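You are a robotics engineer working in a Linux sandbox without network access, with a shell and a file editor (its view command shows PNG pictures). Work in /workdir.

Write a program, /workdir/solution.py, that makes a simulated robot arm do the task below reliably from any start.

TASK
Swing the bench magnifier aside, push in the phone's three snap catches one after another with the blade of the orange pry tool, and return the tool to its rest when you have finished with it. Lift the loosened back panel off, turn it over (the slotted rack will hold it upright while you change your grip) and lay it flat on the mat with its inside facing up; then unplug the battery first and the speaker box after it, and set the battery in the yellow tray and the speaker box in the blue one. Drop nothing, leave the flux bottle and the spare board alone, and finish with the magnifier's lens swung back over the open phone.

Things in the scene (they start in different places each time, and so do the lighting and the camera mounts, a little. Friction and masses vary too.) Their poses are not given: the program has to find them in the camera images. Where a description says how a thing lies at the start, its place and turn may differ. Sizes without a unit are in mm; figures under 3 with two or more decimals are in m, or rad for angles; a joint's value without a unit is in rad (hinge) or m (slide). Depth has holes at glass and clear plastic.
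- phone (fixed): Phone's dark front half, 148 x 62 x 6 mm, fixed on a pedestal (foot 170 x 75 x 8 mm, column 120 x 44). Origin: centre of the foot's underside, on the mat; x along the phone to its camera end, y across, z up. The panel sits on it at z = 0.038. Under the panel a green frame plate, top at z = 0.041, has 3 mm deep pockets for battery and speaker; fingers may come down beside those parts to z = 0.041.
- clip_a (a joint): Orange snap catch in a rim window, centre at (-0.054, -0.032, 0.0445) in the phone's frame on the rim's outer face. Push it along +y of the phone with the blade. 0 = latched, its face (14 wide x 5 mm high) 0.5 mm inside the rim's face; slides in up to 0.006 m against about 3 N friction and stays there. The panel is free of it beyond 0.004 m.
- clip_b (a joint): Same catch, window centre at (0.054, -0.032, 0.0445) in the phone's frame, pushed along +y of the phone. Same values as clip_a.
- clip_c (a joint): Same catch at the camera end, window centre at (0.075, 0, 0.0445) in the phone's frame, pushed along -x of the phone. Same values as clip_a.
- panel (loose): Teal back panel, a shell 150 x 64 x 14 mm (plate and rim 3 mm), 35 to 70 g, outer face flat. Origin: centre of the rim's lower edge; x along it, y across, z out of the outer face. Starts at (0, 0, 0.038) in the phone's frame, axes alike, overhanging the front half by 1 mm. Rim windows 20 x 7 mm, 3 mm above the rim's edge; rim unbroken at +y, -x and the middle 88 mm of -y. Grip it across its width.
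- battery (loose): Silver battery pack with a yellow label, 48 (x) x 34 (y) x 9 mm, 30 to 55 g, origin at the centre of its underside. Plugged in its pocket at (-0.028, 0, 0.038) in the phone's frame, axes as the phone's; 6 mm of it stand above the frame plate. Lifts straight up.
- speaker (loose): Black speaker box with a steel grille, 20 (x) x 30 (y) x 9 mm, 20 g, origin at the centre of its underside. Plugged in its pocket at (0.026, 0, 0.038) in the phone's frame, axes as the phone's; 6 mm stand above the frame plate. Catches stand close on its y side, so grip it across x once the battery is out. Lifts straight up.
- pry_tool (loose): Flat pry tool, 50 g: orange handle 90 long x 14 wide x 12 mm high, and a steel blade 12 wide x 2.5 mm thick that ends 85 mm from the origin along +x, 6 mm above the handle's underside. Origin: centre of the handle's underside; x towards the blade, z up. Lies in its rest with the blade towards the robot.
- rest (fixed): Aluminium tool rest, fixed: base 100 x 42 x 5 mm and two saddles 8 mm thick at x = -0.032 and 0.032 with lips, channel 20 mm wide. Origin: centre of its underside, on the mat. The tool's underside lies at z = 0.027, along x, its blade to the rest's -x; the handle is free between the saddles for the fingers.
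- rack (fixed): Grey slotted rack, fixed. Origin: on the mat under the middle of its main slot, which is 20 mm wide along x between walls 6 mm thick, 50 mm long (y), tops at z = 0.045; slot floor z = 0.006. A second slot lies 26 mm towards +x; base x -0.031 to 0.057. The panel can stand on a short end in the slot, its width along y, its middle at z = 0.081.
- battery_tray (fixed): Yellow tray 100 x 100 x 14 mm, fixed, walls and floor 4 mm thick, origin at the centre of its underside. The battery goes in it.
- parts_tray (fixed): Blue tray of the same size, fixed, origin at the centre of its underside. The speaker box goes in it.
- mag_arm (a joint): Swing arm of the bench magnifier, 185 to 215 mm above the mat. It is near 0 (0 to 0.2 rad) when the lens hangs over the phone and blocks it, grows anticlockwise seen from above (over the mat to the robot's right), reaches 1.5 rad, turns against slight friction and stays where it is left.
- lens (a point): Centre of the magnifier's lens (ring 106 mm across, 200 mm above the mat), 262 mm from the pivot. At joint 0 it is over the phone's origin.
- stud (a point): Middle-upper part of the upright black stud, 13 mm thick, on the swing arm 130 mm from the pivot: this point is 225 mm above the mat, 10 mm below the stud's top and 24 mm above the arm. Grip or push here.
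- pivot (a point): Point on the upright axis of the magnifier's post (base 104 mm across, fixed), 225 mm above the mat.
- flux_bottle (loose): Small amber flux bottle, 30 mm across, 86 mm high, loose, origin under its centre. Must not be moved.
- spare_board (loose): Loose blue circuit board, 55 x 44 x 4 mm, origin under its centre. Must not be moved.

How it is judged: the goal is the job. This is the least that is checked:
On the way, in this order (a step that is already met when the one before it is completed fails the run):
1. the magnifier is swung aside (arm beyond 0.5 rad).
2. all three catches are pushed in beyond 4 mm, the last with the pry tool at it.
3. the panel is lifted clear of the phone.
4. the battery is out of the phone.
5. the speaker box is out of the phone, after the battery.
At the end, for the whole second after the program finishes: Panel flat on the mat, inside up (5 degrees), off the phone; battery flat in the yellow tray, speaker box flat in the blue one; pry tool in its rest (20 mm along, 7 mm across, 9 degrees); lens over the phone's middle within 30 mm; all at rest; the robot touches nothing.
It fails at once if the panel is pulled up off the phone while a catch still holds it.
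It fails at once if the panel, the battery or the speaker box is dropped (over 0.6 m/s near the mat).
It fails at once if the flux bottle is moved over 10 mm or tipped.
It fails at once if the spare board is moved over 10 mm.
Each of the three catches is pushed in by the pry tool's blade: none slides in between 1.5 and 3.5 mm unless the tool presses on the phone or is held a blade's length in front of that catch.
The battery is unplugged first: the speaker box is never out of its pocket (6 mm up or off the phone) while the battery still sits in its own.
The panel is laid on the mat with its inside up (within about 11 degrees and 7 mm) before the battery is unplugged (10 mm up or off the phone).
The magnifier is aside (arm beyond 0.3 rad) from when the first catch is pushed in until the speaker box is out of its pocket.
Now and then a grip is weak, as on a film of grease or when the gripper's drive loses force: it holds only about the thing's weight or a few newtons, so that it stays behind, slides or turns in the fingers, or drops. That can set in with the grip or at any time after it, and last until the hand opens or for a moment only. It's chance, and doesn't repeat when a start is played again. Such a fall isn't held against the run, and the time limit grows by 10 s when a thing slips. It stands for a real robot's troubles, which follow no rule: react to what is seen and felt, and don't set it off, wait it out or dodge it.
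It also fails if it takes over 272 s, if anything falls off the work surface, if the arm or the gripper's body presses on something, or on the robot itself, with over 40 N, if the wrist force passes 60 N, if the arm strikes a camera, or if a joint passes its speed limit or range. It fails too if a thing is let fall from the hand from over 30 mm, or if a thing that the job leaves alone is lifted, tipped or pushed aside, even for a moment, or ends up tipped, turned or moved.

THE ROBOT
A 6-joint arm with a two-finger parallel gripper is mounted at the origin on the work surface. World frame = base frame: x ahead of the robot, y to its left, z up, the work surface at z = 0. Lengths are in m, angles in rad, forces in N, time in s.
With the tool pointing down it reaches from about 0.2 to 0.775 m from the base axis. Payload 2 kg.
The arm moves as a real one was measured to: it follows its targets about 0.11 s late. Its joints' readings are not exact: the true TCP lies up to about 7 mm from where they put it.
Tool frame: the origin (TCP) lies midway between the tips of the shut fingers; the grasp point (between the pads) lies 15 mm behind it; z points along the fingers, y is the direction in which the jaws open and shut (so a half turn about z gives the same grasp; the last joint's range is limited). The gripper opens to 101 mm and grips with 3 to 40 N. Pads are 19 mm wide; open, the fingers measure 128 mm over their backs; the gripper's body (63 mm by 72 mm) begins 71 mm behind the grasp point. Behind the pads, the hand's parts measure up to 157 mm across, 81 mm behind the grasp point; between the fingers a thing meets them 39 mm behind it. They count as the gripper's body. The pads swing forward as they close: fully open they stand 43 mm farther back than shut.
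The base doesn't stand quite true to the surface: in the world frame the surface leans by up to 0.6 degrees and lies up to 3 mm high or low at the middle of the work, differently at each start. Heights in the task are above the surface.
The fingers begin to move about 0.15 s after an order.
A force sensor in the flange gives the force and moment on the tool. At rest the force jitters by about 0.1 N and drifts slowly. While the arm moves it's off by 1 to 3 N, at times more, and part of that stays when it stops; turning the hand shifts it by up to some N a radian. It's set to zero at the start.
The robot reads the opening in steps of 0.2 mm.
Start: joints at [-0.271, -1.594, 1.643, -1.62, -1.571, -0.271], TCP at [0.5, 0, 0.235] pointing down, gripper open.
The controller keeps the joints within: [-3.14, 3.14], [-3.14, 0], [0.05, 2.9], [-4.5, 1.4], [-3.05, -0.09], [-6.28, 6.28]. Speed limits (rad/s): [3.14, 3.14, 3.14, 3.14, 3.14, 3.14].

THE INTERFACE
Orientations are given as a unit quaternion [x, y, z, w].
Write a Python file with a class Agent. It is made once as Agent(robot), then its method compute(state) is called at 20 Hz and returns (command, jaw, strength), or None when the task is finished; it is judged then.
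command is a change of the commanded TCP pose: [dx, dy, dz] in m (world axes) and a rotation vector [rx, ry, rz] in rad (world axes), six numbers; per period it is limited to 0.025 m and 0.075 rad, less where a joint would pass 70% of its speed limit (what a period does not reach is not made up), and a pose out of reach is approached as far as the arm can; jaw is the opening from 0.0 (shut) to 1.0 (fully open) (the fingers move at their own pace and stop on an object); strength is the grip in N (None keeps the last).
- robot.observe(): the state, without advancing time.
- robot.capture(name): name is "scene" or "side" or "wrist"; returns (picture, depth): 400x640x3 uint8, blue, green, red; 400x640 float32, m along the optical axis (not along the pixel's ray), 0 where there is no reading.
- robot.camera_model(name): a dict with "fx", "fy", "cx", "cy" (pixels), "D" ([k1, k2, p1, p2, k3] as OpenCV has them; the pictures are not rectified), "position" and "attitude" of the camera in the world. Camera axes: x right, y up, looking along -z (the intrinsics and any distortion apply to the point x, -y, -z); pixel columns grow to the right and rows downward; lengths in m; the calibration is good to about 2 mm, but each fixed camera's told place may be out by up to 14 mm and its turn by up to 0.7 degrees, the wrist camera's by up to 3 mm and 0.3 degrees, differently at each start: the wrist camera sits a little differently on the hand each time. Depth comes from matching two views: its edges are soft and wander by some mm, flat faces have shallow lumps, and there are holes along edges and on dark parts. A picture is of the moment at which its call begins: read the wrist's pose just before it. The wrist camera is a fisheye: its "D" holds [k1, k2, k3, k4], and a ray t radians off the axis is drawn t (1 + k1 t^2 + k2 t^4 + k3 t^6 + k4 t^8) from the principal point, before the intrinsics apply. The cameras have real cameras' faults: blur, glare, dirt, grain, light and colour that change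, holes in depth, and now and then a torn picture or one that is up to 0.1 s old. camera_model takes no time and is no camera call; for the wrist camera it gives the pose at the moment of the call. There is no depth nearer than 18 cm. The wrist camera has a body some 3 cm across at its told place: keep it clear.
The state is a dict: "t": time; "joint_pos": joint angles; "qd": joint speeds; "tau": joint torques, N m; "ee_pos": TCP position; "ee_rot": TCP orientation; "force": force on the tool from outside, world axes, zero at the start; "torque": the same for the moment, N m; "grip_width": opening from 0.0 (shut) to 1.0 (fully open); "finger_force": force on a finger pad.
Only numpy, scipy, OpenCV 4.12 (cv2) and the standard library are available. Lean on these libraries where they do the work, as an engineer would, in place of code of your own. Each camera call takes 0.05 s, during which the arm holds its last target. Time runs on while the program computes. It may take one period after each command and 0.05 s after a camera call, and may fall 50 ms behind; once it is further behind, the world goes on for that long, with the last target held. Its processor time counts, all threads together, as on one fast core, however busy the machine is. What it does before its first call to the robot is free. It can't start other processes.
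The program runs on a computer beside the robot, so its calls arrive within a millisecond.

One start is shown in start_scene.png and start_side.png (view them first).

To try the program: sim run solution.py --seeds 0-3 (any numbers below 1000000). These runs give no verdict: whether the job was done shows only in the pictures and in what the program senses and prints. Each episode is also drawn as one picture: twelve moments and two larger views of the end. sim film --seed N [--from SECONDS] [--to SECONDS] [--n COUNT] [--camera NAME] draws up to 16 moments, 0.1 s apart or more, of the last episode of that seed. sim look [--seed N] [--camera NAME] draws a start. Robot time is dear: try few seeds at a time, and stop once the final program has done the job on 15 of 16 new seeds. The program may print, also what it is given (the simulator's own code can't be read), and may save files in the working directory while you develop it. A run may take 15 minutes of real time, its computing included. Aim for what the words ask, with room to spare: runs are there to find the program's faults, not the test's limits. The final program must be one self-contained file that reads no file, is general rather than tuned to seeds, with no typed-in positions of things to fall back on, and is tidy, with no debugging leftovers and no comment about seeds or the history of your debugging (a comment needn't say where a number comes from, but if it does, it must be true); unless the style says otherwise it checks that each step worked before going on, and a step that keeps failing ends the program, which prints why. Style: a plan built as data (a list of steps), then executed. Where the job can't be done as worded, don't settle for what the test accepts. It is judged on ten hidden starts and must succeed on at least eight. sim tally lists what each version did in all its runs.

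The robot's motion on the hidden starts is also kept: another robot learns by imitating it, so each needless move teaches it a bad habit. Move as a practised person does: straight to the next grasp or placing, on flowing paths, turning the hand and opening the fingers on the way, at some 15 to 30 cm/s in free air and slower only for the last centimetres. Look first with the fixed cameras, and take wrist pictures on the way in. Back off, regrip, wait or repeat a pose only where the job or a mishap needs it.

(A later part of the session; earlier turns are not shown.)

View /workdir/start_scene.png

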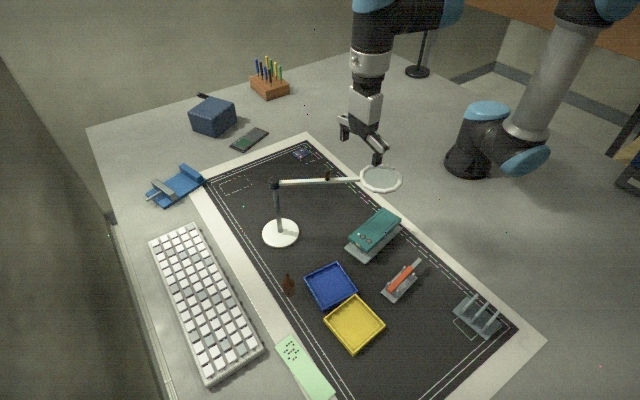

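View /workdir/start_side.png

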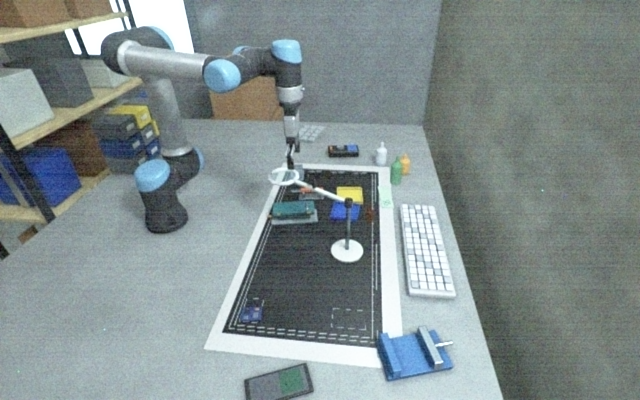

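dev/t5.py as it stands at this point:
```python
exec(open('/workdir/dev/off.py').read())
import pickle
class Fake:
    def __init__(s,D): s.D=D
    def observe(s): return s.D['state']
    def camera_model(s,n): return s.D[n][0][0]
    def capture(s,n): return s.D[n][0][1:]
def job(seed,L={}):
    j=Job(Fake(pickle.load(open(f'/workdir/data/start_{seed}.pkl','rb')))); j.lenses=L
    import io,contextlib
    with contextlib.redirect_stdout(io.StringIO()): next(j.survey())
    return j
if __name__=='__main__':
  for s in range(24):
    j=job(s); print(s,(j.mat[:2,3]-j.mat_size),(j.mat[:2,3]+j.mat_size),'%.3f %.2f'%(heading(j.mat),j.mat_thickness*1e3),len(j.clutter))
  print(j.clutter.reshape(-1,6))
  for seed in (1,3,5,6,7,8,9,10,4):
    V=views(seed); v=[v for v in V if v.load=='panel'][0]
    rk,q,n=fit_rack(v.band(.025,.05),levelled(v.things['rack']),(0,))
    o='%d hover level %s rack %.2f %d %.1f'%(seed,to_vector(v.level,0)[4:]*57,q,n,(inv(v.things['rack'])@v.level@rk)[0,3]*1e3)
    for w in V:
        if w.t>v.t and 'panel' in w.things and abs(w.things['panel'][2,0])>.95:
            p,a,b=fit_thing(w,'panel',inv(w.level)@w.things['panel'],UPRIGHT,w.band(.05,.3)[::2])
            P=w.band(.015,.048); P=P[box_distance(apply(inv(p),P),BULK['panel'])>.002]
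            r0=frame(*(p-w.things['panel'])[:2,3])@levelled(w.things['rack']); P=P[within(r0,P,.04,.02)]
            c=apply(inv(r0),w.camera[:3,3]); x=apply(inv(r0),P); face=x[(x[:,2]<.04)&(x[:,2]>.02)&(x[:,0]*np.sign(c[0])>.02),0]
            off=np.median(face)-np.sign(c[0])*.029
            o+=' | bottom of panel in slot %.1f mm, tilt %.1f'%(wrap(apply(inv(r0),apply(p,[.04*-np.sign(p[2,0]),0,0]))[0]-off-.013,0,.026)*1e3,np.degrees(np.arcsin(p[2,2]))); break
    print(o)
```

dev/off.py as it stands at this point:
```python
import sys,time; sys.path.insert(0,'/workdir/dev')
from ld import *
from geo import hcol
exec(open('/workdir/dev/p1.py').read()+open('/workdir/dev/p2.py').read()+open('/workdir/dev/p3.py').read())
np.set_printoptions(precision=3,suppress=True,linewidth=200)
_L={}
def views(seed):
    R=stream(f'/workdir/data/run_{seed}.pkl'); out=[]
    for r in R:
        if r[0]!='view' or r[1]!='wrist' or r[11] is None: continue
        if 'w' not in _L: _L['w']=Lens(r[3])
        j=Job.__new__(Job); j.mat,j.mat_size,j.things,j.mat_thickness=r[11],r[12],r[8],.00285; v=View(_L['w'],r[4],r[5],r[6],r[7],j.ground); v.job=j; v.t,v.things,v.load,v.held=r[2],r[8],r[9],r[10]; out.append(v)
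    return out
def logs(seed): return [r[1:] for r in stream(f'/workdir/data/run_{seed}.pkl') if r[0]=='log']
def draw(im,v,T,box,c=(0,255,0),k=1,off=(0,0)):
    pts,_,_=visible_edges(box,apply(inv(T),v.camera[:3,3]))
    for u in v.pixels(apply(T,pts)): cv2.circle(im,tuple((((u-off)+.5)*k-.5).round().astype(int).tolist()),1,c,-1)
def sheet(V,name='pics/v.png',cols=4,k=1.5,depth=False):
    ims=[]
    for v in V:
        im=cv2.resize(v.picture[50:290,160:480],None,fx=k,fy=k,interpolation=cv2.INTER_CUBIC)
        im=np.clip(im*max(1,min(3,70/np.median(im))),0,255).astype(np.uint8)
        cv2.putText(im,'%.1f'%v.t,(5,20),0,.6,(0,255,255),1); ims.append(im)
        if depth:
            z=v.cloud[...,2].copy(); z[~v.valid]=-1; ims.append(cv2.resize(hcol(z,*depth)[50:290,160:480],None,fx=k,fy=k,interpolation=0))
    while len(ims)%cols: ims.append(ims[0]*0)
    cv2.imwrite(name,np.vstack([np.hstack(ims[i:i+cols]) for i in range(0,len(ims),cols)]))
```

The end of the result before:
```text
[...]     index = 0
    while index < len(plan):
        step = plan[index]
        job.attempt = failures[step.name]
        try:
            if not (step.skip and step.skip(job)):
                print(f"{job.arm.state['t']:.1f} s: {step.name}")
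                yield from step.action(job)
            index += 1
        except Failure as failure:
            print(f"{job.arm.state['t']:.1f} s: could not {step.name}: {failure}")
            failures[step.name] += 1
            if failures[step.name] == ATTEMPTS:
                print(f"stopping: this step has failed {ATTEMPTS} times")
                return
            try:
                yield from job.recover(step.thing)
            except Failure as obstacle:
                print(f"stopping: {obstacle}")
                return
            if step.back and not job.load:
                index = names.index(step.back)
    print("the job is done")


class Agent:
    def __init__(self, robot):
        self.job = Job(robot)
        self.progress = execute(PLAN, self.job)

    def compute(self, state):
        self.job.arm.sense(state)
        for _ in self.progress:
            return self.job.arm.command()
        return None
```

```bash
cd /workdir; sed -n 325,385p dev/p1.py; sim tally; ls data pics | head -100; cat dev/last.log | head -150
```

```text
    bounds = []
    for axis in (0, 1):
        rise = ndimage.gaussian_filter1d(shade, 1.5, axis=axis + 1, order=1).clip(-0.2, 0.2).mean((0, 2 - axis))
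        middle = len(rise) // 2
        edges = rise[:middle].argmin(), middle + rise[middle:].argmax()
        if min(-rise[edges[0]], rise[edges[1]]) < 0.02:
            raise Failure("cannot see the mat")
        bounds.append(REACH.low[axis] + (np.array(edges) + 0.5) * REACH.cell)
    low, high = np.transpose(bounds)
    return frame(*(low + high) / 2), (high - low) / 2


def find_magnifier(views, mat):
    """The magnifier is a post on a round foot."""
    foot = sum(REACH.count(view.band(0.007, 0.02)) for view in views) > 0
    post = sum(REACH.count(view.band(0.07, 0.17)) for view in views)
    disc = cv2.getStructuringElement(cv2.MORPH_ELLIPSE, (35, 35)).astype(np.float32)
    score = cv2.filter2D(foot.astype(np.float32), -1, disc / disc.sum()) * (blur(post, 3) > 0.3) * mat
    if score.max() < 0.5:
        raise Failure("cannot see the magnifier's foot")
    return fit_magnifier(views[0], frame(*REACH.peak(score)))


def fit_magnifier(view, rough):
    """Pose of the magnifier from the outline of its foot and the points on its arm."""
    pivot = rough[:2, 3]
    patch = Grid(pivot - 0.07, pivot + 0.07, 0.002)
    pieces = [blob for blob in patch.blobs(patch.count(view.band(0.009, 0.017)) > 0, close=5) if len(blob) > 100]
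    if sum(map(len, pieces)) < 800:
        raise Failure("cannot see the magnifier's foot")
    moments = cv2.moments(cv2.convexHull((np.vstack(pieces) * 1000).astype(np.float32)))
    pivot = np.array([moments["m10"], moments["m01"]]) / moments["m00"] / 1000
    offsets = view.band(0.19, 0.212)[:, :2] - pivot
    offsets = offsets[np.abs(norm(offsets, axis=1) - STUD_RADIUS) < 0.07]
    if len(offsets) < 30:
        raise Failure("cannot see the magnifier's arm")
    angles = np.arctan2(offsets[:, 1], offsets[:, 0])
    return frame(*pivot, 0, np.median(wrap(angles, np.arctan2(*offsets.sum(0)[::-1]))))


def find_bottle(views, mat):
    """The bottle is amber and leaves a hole in every camera's depth."""
    score = 0
    for view in views:
        sign = (view.depth == 0) + np.clip(2 * view.tint("orange", 1.2), 0, 0.5)
        sign = sum(view.sample(sign, REACH.at(z)) for z in (0.015, 0.035, 0.055)) / 3
        score = score + np.maximum(blur(sign, 2) - blur(sign, 9), 0) * mat
    if score.max() < 0.8:
        raise Failure("cannot see the flux bottle")
    return frame(*REACH.peak(score))


def find_tray(views, colour, mat):
    tint = np.median([view.sample(view.tint(colour, 1.2), REACH.at(0.009)) for view in views], axis=0) * mat
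    return find_rectangle(tint > 0.55 * blur(tint, 5).max(), (0.1, 0.1), f"{colour} tray", trim=5)


def find_rack(points):
    """Pose of the rack from points on the upper parts of its walls."""
    seen = blur(np.minimum(REACH.count(points), 2), 0.7)
    stamp = Grid((-0.0495, -0.0495), (0.0495, 0.0495), REACH.cell)
version 1, dev/grab.py: 2 runs, on seeds 0-1; peak wrist force 0 N, highest fall 0 mm, largest shift of a thing to be left alone 0 mm
version 2, dev/grab.py: 24 runs, on seeds 0-23; peak wrist force 0 N, highest fall 0 mm, largest shift of a thing to be left alone 0 mm
version 3, dev/run_exp1.py: 1 runs, on seeds 1; peak wrist force 61 N, highest fall 0 mm, largest shift of a thing to be left alone 0 mm
version 4, dev/run_exp1.py: 1 runs, on seeds 1; peak wrist force 9 N, highest fall 0 mm, largest shift of a thing to be left alone 0 mm
version 5, dev/run.py: 1 runs, on seeds 1; peak wrist force 1 N, highest fall 0 mm, largest shift of a thing to be left alone 0 mm
version 6, dev/run.py: 1 runs, on seeds 1; peak wrist force 18 N, highest fall 0 mm, largest shift of a thing to be left alone 0 mm
version 7, dev/run.py: 1 runs, on seeds 1; peak wrist force 18 N, highest fall 0 mm, largest shift of a thing to be left alone 0 mm
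version 8, dev/run.py: 2 runs, on seeds 1-2; peak wrist force 18 N, highest fall 0 mm, largest shift of a thing to be left alone 0 mm
version 9, dev/run.py: 2 runs, on seeds 2,7; peak wrist force 39 N, highest fall 0 mm, largest shift of a thing to be left alone 0 mm
version 10, dev/run.py: 4 runs, on seeds 3-6; peak wrist force 61 N, highest fall 0 mm, largest shift of a thing to be left alone 0 mm
version 11, dev/run.py: 4 runs, on seeds 4,8-10; peak wrist force 20 N, highest fall 0 mm, largest shift of a thing to be left alone 0 mm
version 12, dev/run.py: 4 runs, on seeds 4,9,11-12; peak wrist force 20 N, highest fall 3 mm, largest shift of a thing to be left alone 0 mm
The program as it stands hasn't run.
data:
exp1.pkl
obs1.pkl
run_1.pkl
run_10.pkl
run_11.pkl
run_12.pkl
run_2.pkl
run_3.pkl
run_4.pkl
run_5.pkl
run_6.pkl
run_7.pkl
run_8.pkl
run_9.pkl
start_0.pkl
start_1.pkl
start_10.pkl
start_11.pkl
start_12.pkl
start_13.pkl
start_14.pkl
start_15.pkl
start_16.pkl
start_17.pkl
start_18.pkl
start_19.pkl
start_2.pkl
start_20.pkl
start_21.pkl
start_22.pkl
start_23.pkl
start_3.pkl
start_4.pkl
start_5.pkl
start_6.pkl
start_7.pkl
start_8.pkl
start_9.pkl

pics:
film_27_1.png
film_28_1.png
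film_29_1.png
film_30_1.png
film_31_1.png
film_33_1.png
film_33_2.png
film_35_2.png
film_35_7.png
film_39_3.png
film_39_4.png
film_39_5.png
film_39_6.png
film_43_10.png
film_43_4.png
film_43_8.png
film_43_9.png
film_47_11.png
film_47_12.png
film_47_4.png
film_47_9.png
look_1.png
look_2.png
look_3.png
m_scene0.png
m_scene1.png
m_wrist0.png
m_wrist1.png
part_0_1.png
v.png
seed 4: ran (66.12 s, 1.42 s of it while the program computed)
  peaks (forces smoothed over 0.04 s; joint_speed as a share of its limit): {'wrist_N': 20.36, 'joint_speed': 0.57}
  printed:
    0.0 s: survey the bench
       mat 0.0029016389
    0.9 s: swing the magnifier aside
       travel 0.255 [ 0.59 -0.05  0.26 -0.84  0.    0.  ]
    5.1 s: take the pry tool
       travel 0.256 [0.46 0.39 0.07 3.04 0.   0.  ]
       see tool 0.98
       moved tool [5.8 7.2 0.  0.5 0.  0. ]
       mount 0.8
    9.7 s: push catch a
       choose reach catch a 11 0.055
       travel 0.083 [ 0.47 -0.04  0.03  1.37  0.   -0.  ]
       see panel 0.93
       moved panel [-0.3  1.2  0.  -1.5  0.   0. ]
       loose tool 0.97 0.99
       in hand [-0.1  0.1  0.   0.  -0.1 -0. ]
       tip [-14.3  -0.8   1.1] 0.2
       see panel 1.0
       moved panel [-0.3 -0.3  0.   0.1  0.   0. ]
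       loose tool 0.97 0.94
       in hand [-0.1  0.1  0.1  0.  -0.4  0. ]
       tip [ 6.9 -0.1  0.6] 0.7
    13.9 s: push catch b
       choose reach catch b 11 0.046
       travel 0.034 [ 0.57 -0.06  0.03  1.35  0.   -0.  ]
       see panel 1.0
       moved panel [-0.   1.9  0.  -0.1  0.   0. ]
       loose tool 0.97 0.97
       in hand [ 0.1  0.2  0.2  0.  -0.6  0. ]
       tip [-13.8   1.4   0.5] 1.0
       see panel 1.0
       moved panel [-0.3 -0.9  0.  -0.   0.   0. ]
       loose tool 0.97 1.0
       in hand [ 0.1  0.2  0.1  0.  -0.5  0. ]
       tip [ 7.1 -0.2  0.7] 0.8
    16.8 s: push catch c
       choose reach catch c 11 0.036
       travel 0.081 [0.71 0.04 0.03 2.92 0.   0.  ]
       see panel 0.77
       moved panel [-2.9 -0.2  0.  -0.1  0.   0. ]
       loose tool 0.97 0.99
       in hand [ 0.4  0.1 -0.   0.  -0.3  0. ]
       tip [-13.9  -0.4   1.1] 0.5
       see panel 0.77
       moved panel [ 0.2 -0.2  0.  -0.   0.   0. ]
       loose tool 0.97 0.95
       in hand [ 0.4  0.   0.   0.  -0.2  0. ]
       tip [ 6.7 -0.2  0.7] 0.5
    20.5 s: return the pry tool
       travel 0.116 [0.45 0.38 0.05 3.05 0.   0.01]
       loose tool 0.97 0.97
       in hand [ 0.4 -0.   0.2  0.  -0.7 -0. ]
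       rack 0.94 1264 [-2.7  3.8 -0.8 -1.2  0.6 -0.1]
       down True -0.1
       see tool 0.98
       moved tool [-0.   0.1  0.  -0.   0.   0. ]
       place tool True [0.452 0.38  0.027 3.05  0.    0.   ]
    24.5 s: lift the panel
       choose grip the panel 5 0.055
       travel 0.065 [0.53 0.08 0.07 2.92 0.79 0.01]
       see panel 0.99
       moved panel [ 2.  -2.   0.   0.2  0.   0. ]
    27.9 s: stand the panel in the rack
       choose stand the panel in the rack 1 0.055
       travel 0.132 [ 0.46  0.2   0.12  1.71 -0.77 -0.  ]
       loose panel 0.93 0.99
       in hand [ 1.6  0.2  0.2  0.  -0.1  0. ]
       rack 0.92 202 [ 4.1 -0.   2.  -0.  -0.4  0.5]
       down True -0.3
    32.9 s: change the grip
       choose grip the panel from inside 0 0.055
       loose panel 0.36 0.96
       standing [ 0.  -0.6  5.9 -0.   0.  -0.3]
    36.5 s: lay the panel inside up
       travel 0.136 [ 0.5  -0.12  0.04 -0.79 -0.79 -0.  ]
       loose panel 0.53 0.97
       in hand [ 2.1  0.6  0.2  0.  -0.6 -0. ]
       down True 0.8
       loose panel 0.59 0.95
       moved panel [-0.7 -0.7  0.1  0.7 -0.4 -0.2]
       place panel True [ 0.489 -0.105  0.007 -0.798  0.007  3.138]
    41.7 s: unplug the battery
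       choose grip the battery 0 0.055
       travel 0.083 [ 0.52  0.08  0.08 -0.22 -0.    0.  ]
       moved battery [1.8 1.  0.  0.  0.  0. ]
       height 2.3
    45.5 s: set the battery in the yellow tray
       choose reach the yellow tray 5 0.027
       travel 0.071 [ 0.58  0.23  0.04 -0.26 -0.    0.  ]
       see yellow 0.79
       moved yellow [-0.2 -1.7  0.   1.2  0.   0. ]
       down True -0.0
       moved battery [0.  0.8 0.  0.  0.  0. ]
       place battery True [ 0.58   0.229  0.004 -0.241  0.     0.   ]
    48.3 s: unplug the speaker
       choose grip the speaker 1 0.054
       travel 0.085 [ 0.57  0.07  0.08 -1.79  0.    0.  ]
       moved speaker [0.1 0.6 0.  0.  0.  0. ]
    51.6 s: set the speaker in the blue tray
       choose reach the blue tray 5 0.048
       travel 0.074 [ 0.58  0.34  0.05 -1.83  0.    0.  ]
       see blue 0.63
       moved blue [ 6.2 -0.3  0.   2.6  0.   0. ]
       down True -0.0
       moved speaker [-0.2 -0.2  0.   0.   0.   0. ]
       place speaker True [ 0.584  0.336  0.004 -0.217  0.     0.   ]
    54.9 s: swing the magnifier back
       travel 0.261 [ 0.54 -0.19  0.26 -2.87  0.   -0.  ]
    60.7 s: check the lens
       lens 26.8 0.051277279499522876
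    61.1 s: could not check the lens: the lens is 27 mm from the phone's middle
    61.7 s: swing the magnifier back
       travel 0.302 [ 0.59 -0.05  0.26 -4.12  0.    0.  ]
    64.4 s: check the lens
       lens 9.2 0.033862033011251125
    the job is done
seed 9: ran (73.04 s, 0.74 s of it while the program computed)
  peaks (forces smoothed over 0.04 s; joint_speed as a share of its limit): {'wrist_N': 20.39, 'joint_speed': 0.5}
  printed:
    0.0 s: survey the bench
       mat 0.0028025445
    0.9 s: swing the magnifier aside
       travel 0.255 [ 0.63 -0.15  0.26 -0.7   0.    0.  ]
    5.2 s: take the pry tool
       travel 0.256 [0.54 0.23 0.07 3.38 0.   0.  ]
       see tool 0.98
       moved tool [ 9.2 -0.   0.  -2.1  0.   0. ]
       mount -0.9
    9.7 s: push catch a
       choose reach catch a 11 0.055
       travel 0.083 [ 0.51 -0.19  0.03  1.71  0.    0.  ]
       see panel 0.97
       moved panel [-0.8  4.8  0.  -1.1  0.   0. ]
       loose tool 0.81 0.99
       in hand [-1.   0.4 -3.4  0.   8.  -0. ]
       tip [-18.3  -1.1 -15.3] 15.3
       travel 0.095 [ 0.53  0.22  0.06  3.33 -0.15  0.  ]
       loose tool 0.93 0.92
       in hand [-0.1 -0.5 -0.1  0.   0.2  0. ]
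       rack 0.97 1329 [ 1.2  1.3 -0.3 -1.8  0.2  0.4]
       down True 0.3
       see tool 0.98
       moved tool [-0.3 -0.2  0.  -0.3  0.   0. ]
       place tool True [ 0.536  0.223  0.027 -2.951  0.     0.   ]
    15.7 s: could not push catch a: the pry tool was loose in the fingers and has been put back
       choose look for the tool 0 0.055
       travel 0.13 [0.61 0.24 0.13 3.33 0.   0.  ]
```

```bash
cd /workdir; cat dev/t5.py; cat dev/ld.py; export OMP_NUM_THREADS=1 OPENBLAS_NUM_THREADS=1
cat > dev/t6.py <<'E'
exec(open('dev/off.py').read())
ims=[]
for s in range(1,13):
    V=views(s)
    v=V[0]
    bare=np.zeros(REACH.shape,bool)
    for w in V[:2]: bare|=find_bare(w)
    top=v.sample(v.picture,REACH.at(0)); top=np.clip(top*(70/np.median(top)),0,255).astype(np.uint8)
    o=top.copy(); o[bare]=(0.6*o[bare]+np.array([0,70,0])).astype(np.uint8)
    ims.append(cv2.resize(o[::-1,::-1],None,fx=1.5,fy=1.5))
cv2.imwrite('pics/v.png',np.vstack([np.hstack(ims[i:i+3]) for i in range(0,12,3)]))
E
python3 dev/t6.py
```

View /workdir/pics/v.png

```text
exec(open('/workdir/dev/off.py').read())
import pickle
class Fake:
    def __init__(s,D): s.D=D
    def observe(s): return s.D['state']
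    def camera_model(s,n): return s.D[n][0][0]
    def capture(s,n): return s.D[n][0][1:]
def job(seed,L={}):
    j=Job(Fake(pickle.load(open(f'/workdir/data/start_{seed}.pkl','rb')))); j.lenses=L
    import io,contextlib
    with contextlib.redirect_stdout(io.StringIO()): next(j.survey())
    return j
if __name__=='__main__':
  for s in range(24):
    j=job(s); print(s,(j.mat[:2,3]-j.mat_size),(j.mat[:2,3]+j.mat_size),'%.3f %.2f'%(heading(j.mat),j.mat_thickness*1e3),len(j.clutter))
  print(j.clutter.reshape(-1,6))
  for seed in (1,3,5,6,7,8,9,10,4):
    V=views(seed); v=[v for v in V if v.load=='panel'][0]
    rk,q,n=fit_rack(v.band(.025,.05),levelled(v.things['rack']),(0,))
    o='%d hover level %s rack %.2f %d %.1f'%(seed,to_vector(v.level,0)[4:]*57,q,n,(inv(v.things['rack'])@v.level@rk)[0,3]*1e3)
    for w in V:
        if w.t>v.t and 'panel' in w.things and abs(w.things['panel'][2,0])>.95:
            p,a,b=fit_thing(w,'panel',inv(w.level)@w.things['panel'],UPRIGHT,w.band(.05,.3)[::2])
            P=w.band(.015,.048); P=P[box_distance(apply(inv(p),P),BULK['panel'])>.002]
            r0=frame(*(p-w.things['panel'])[:2,3])@levelled(w.things['rack']); P=P[within(r0,P,.04,.02)]
            c=apply(inv(r0),w.camera[:3,3]); x=apply(inv(r0),P); face=x[(x[:,2]<.04)&(x[:,2]>.02)&(x[:,0]*np.sign(c[0])>.02),0]
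            off=np.median(face)-np.sign(c[0])*.029
            o+=' | bottom of panel in slot %.1f mm, tilt %.1f'%(wrap(apply(inv(r0),apply(p,[.04*-np.sign(p[2,0]),0,0]))[0]-off-.013,0,.026)*1e3,np.degrees(np.arcsin(p[2,2]))); break
    print(o)
import pickle
def stream(f):
    o=[]
    with open(f,'rb') as h:
        try:
            while True: o.append(pickle.load(h))
        except Exception: pass
    return o
```

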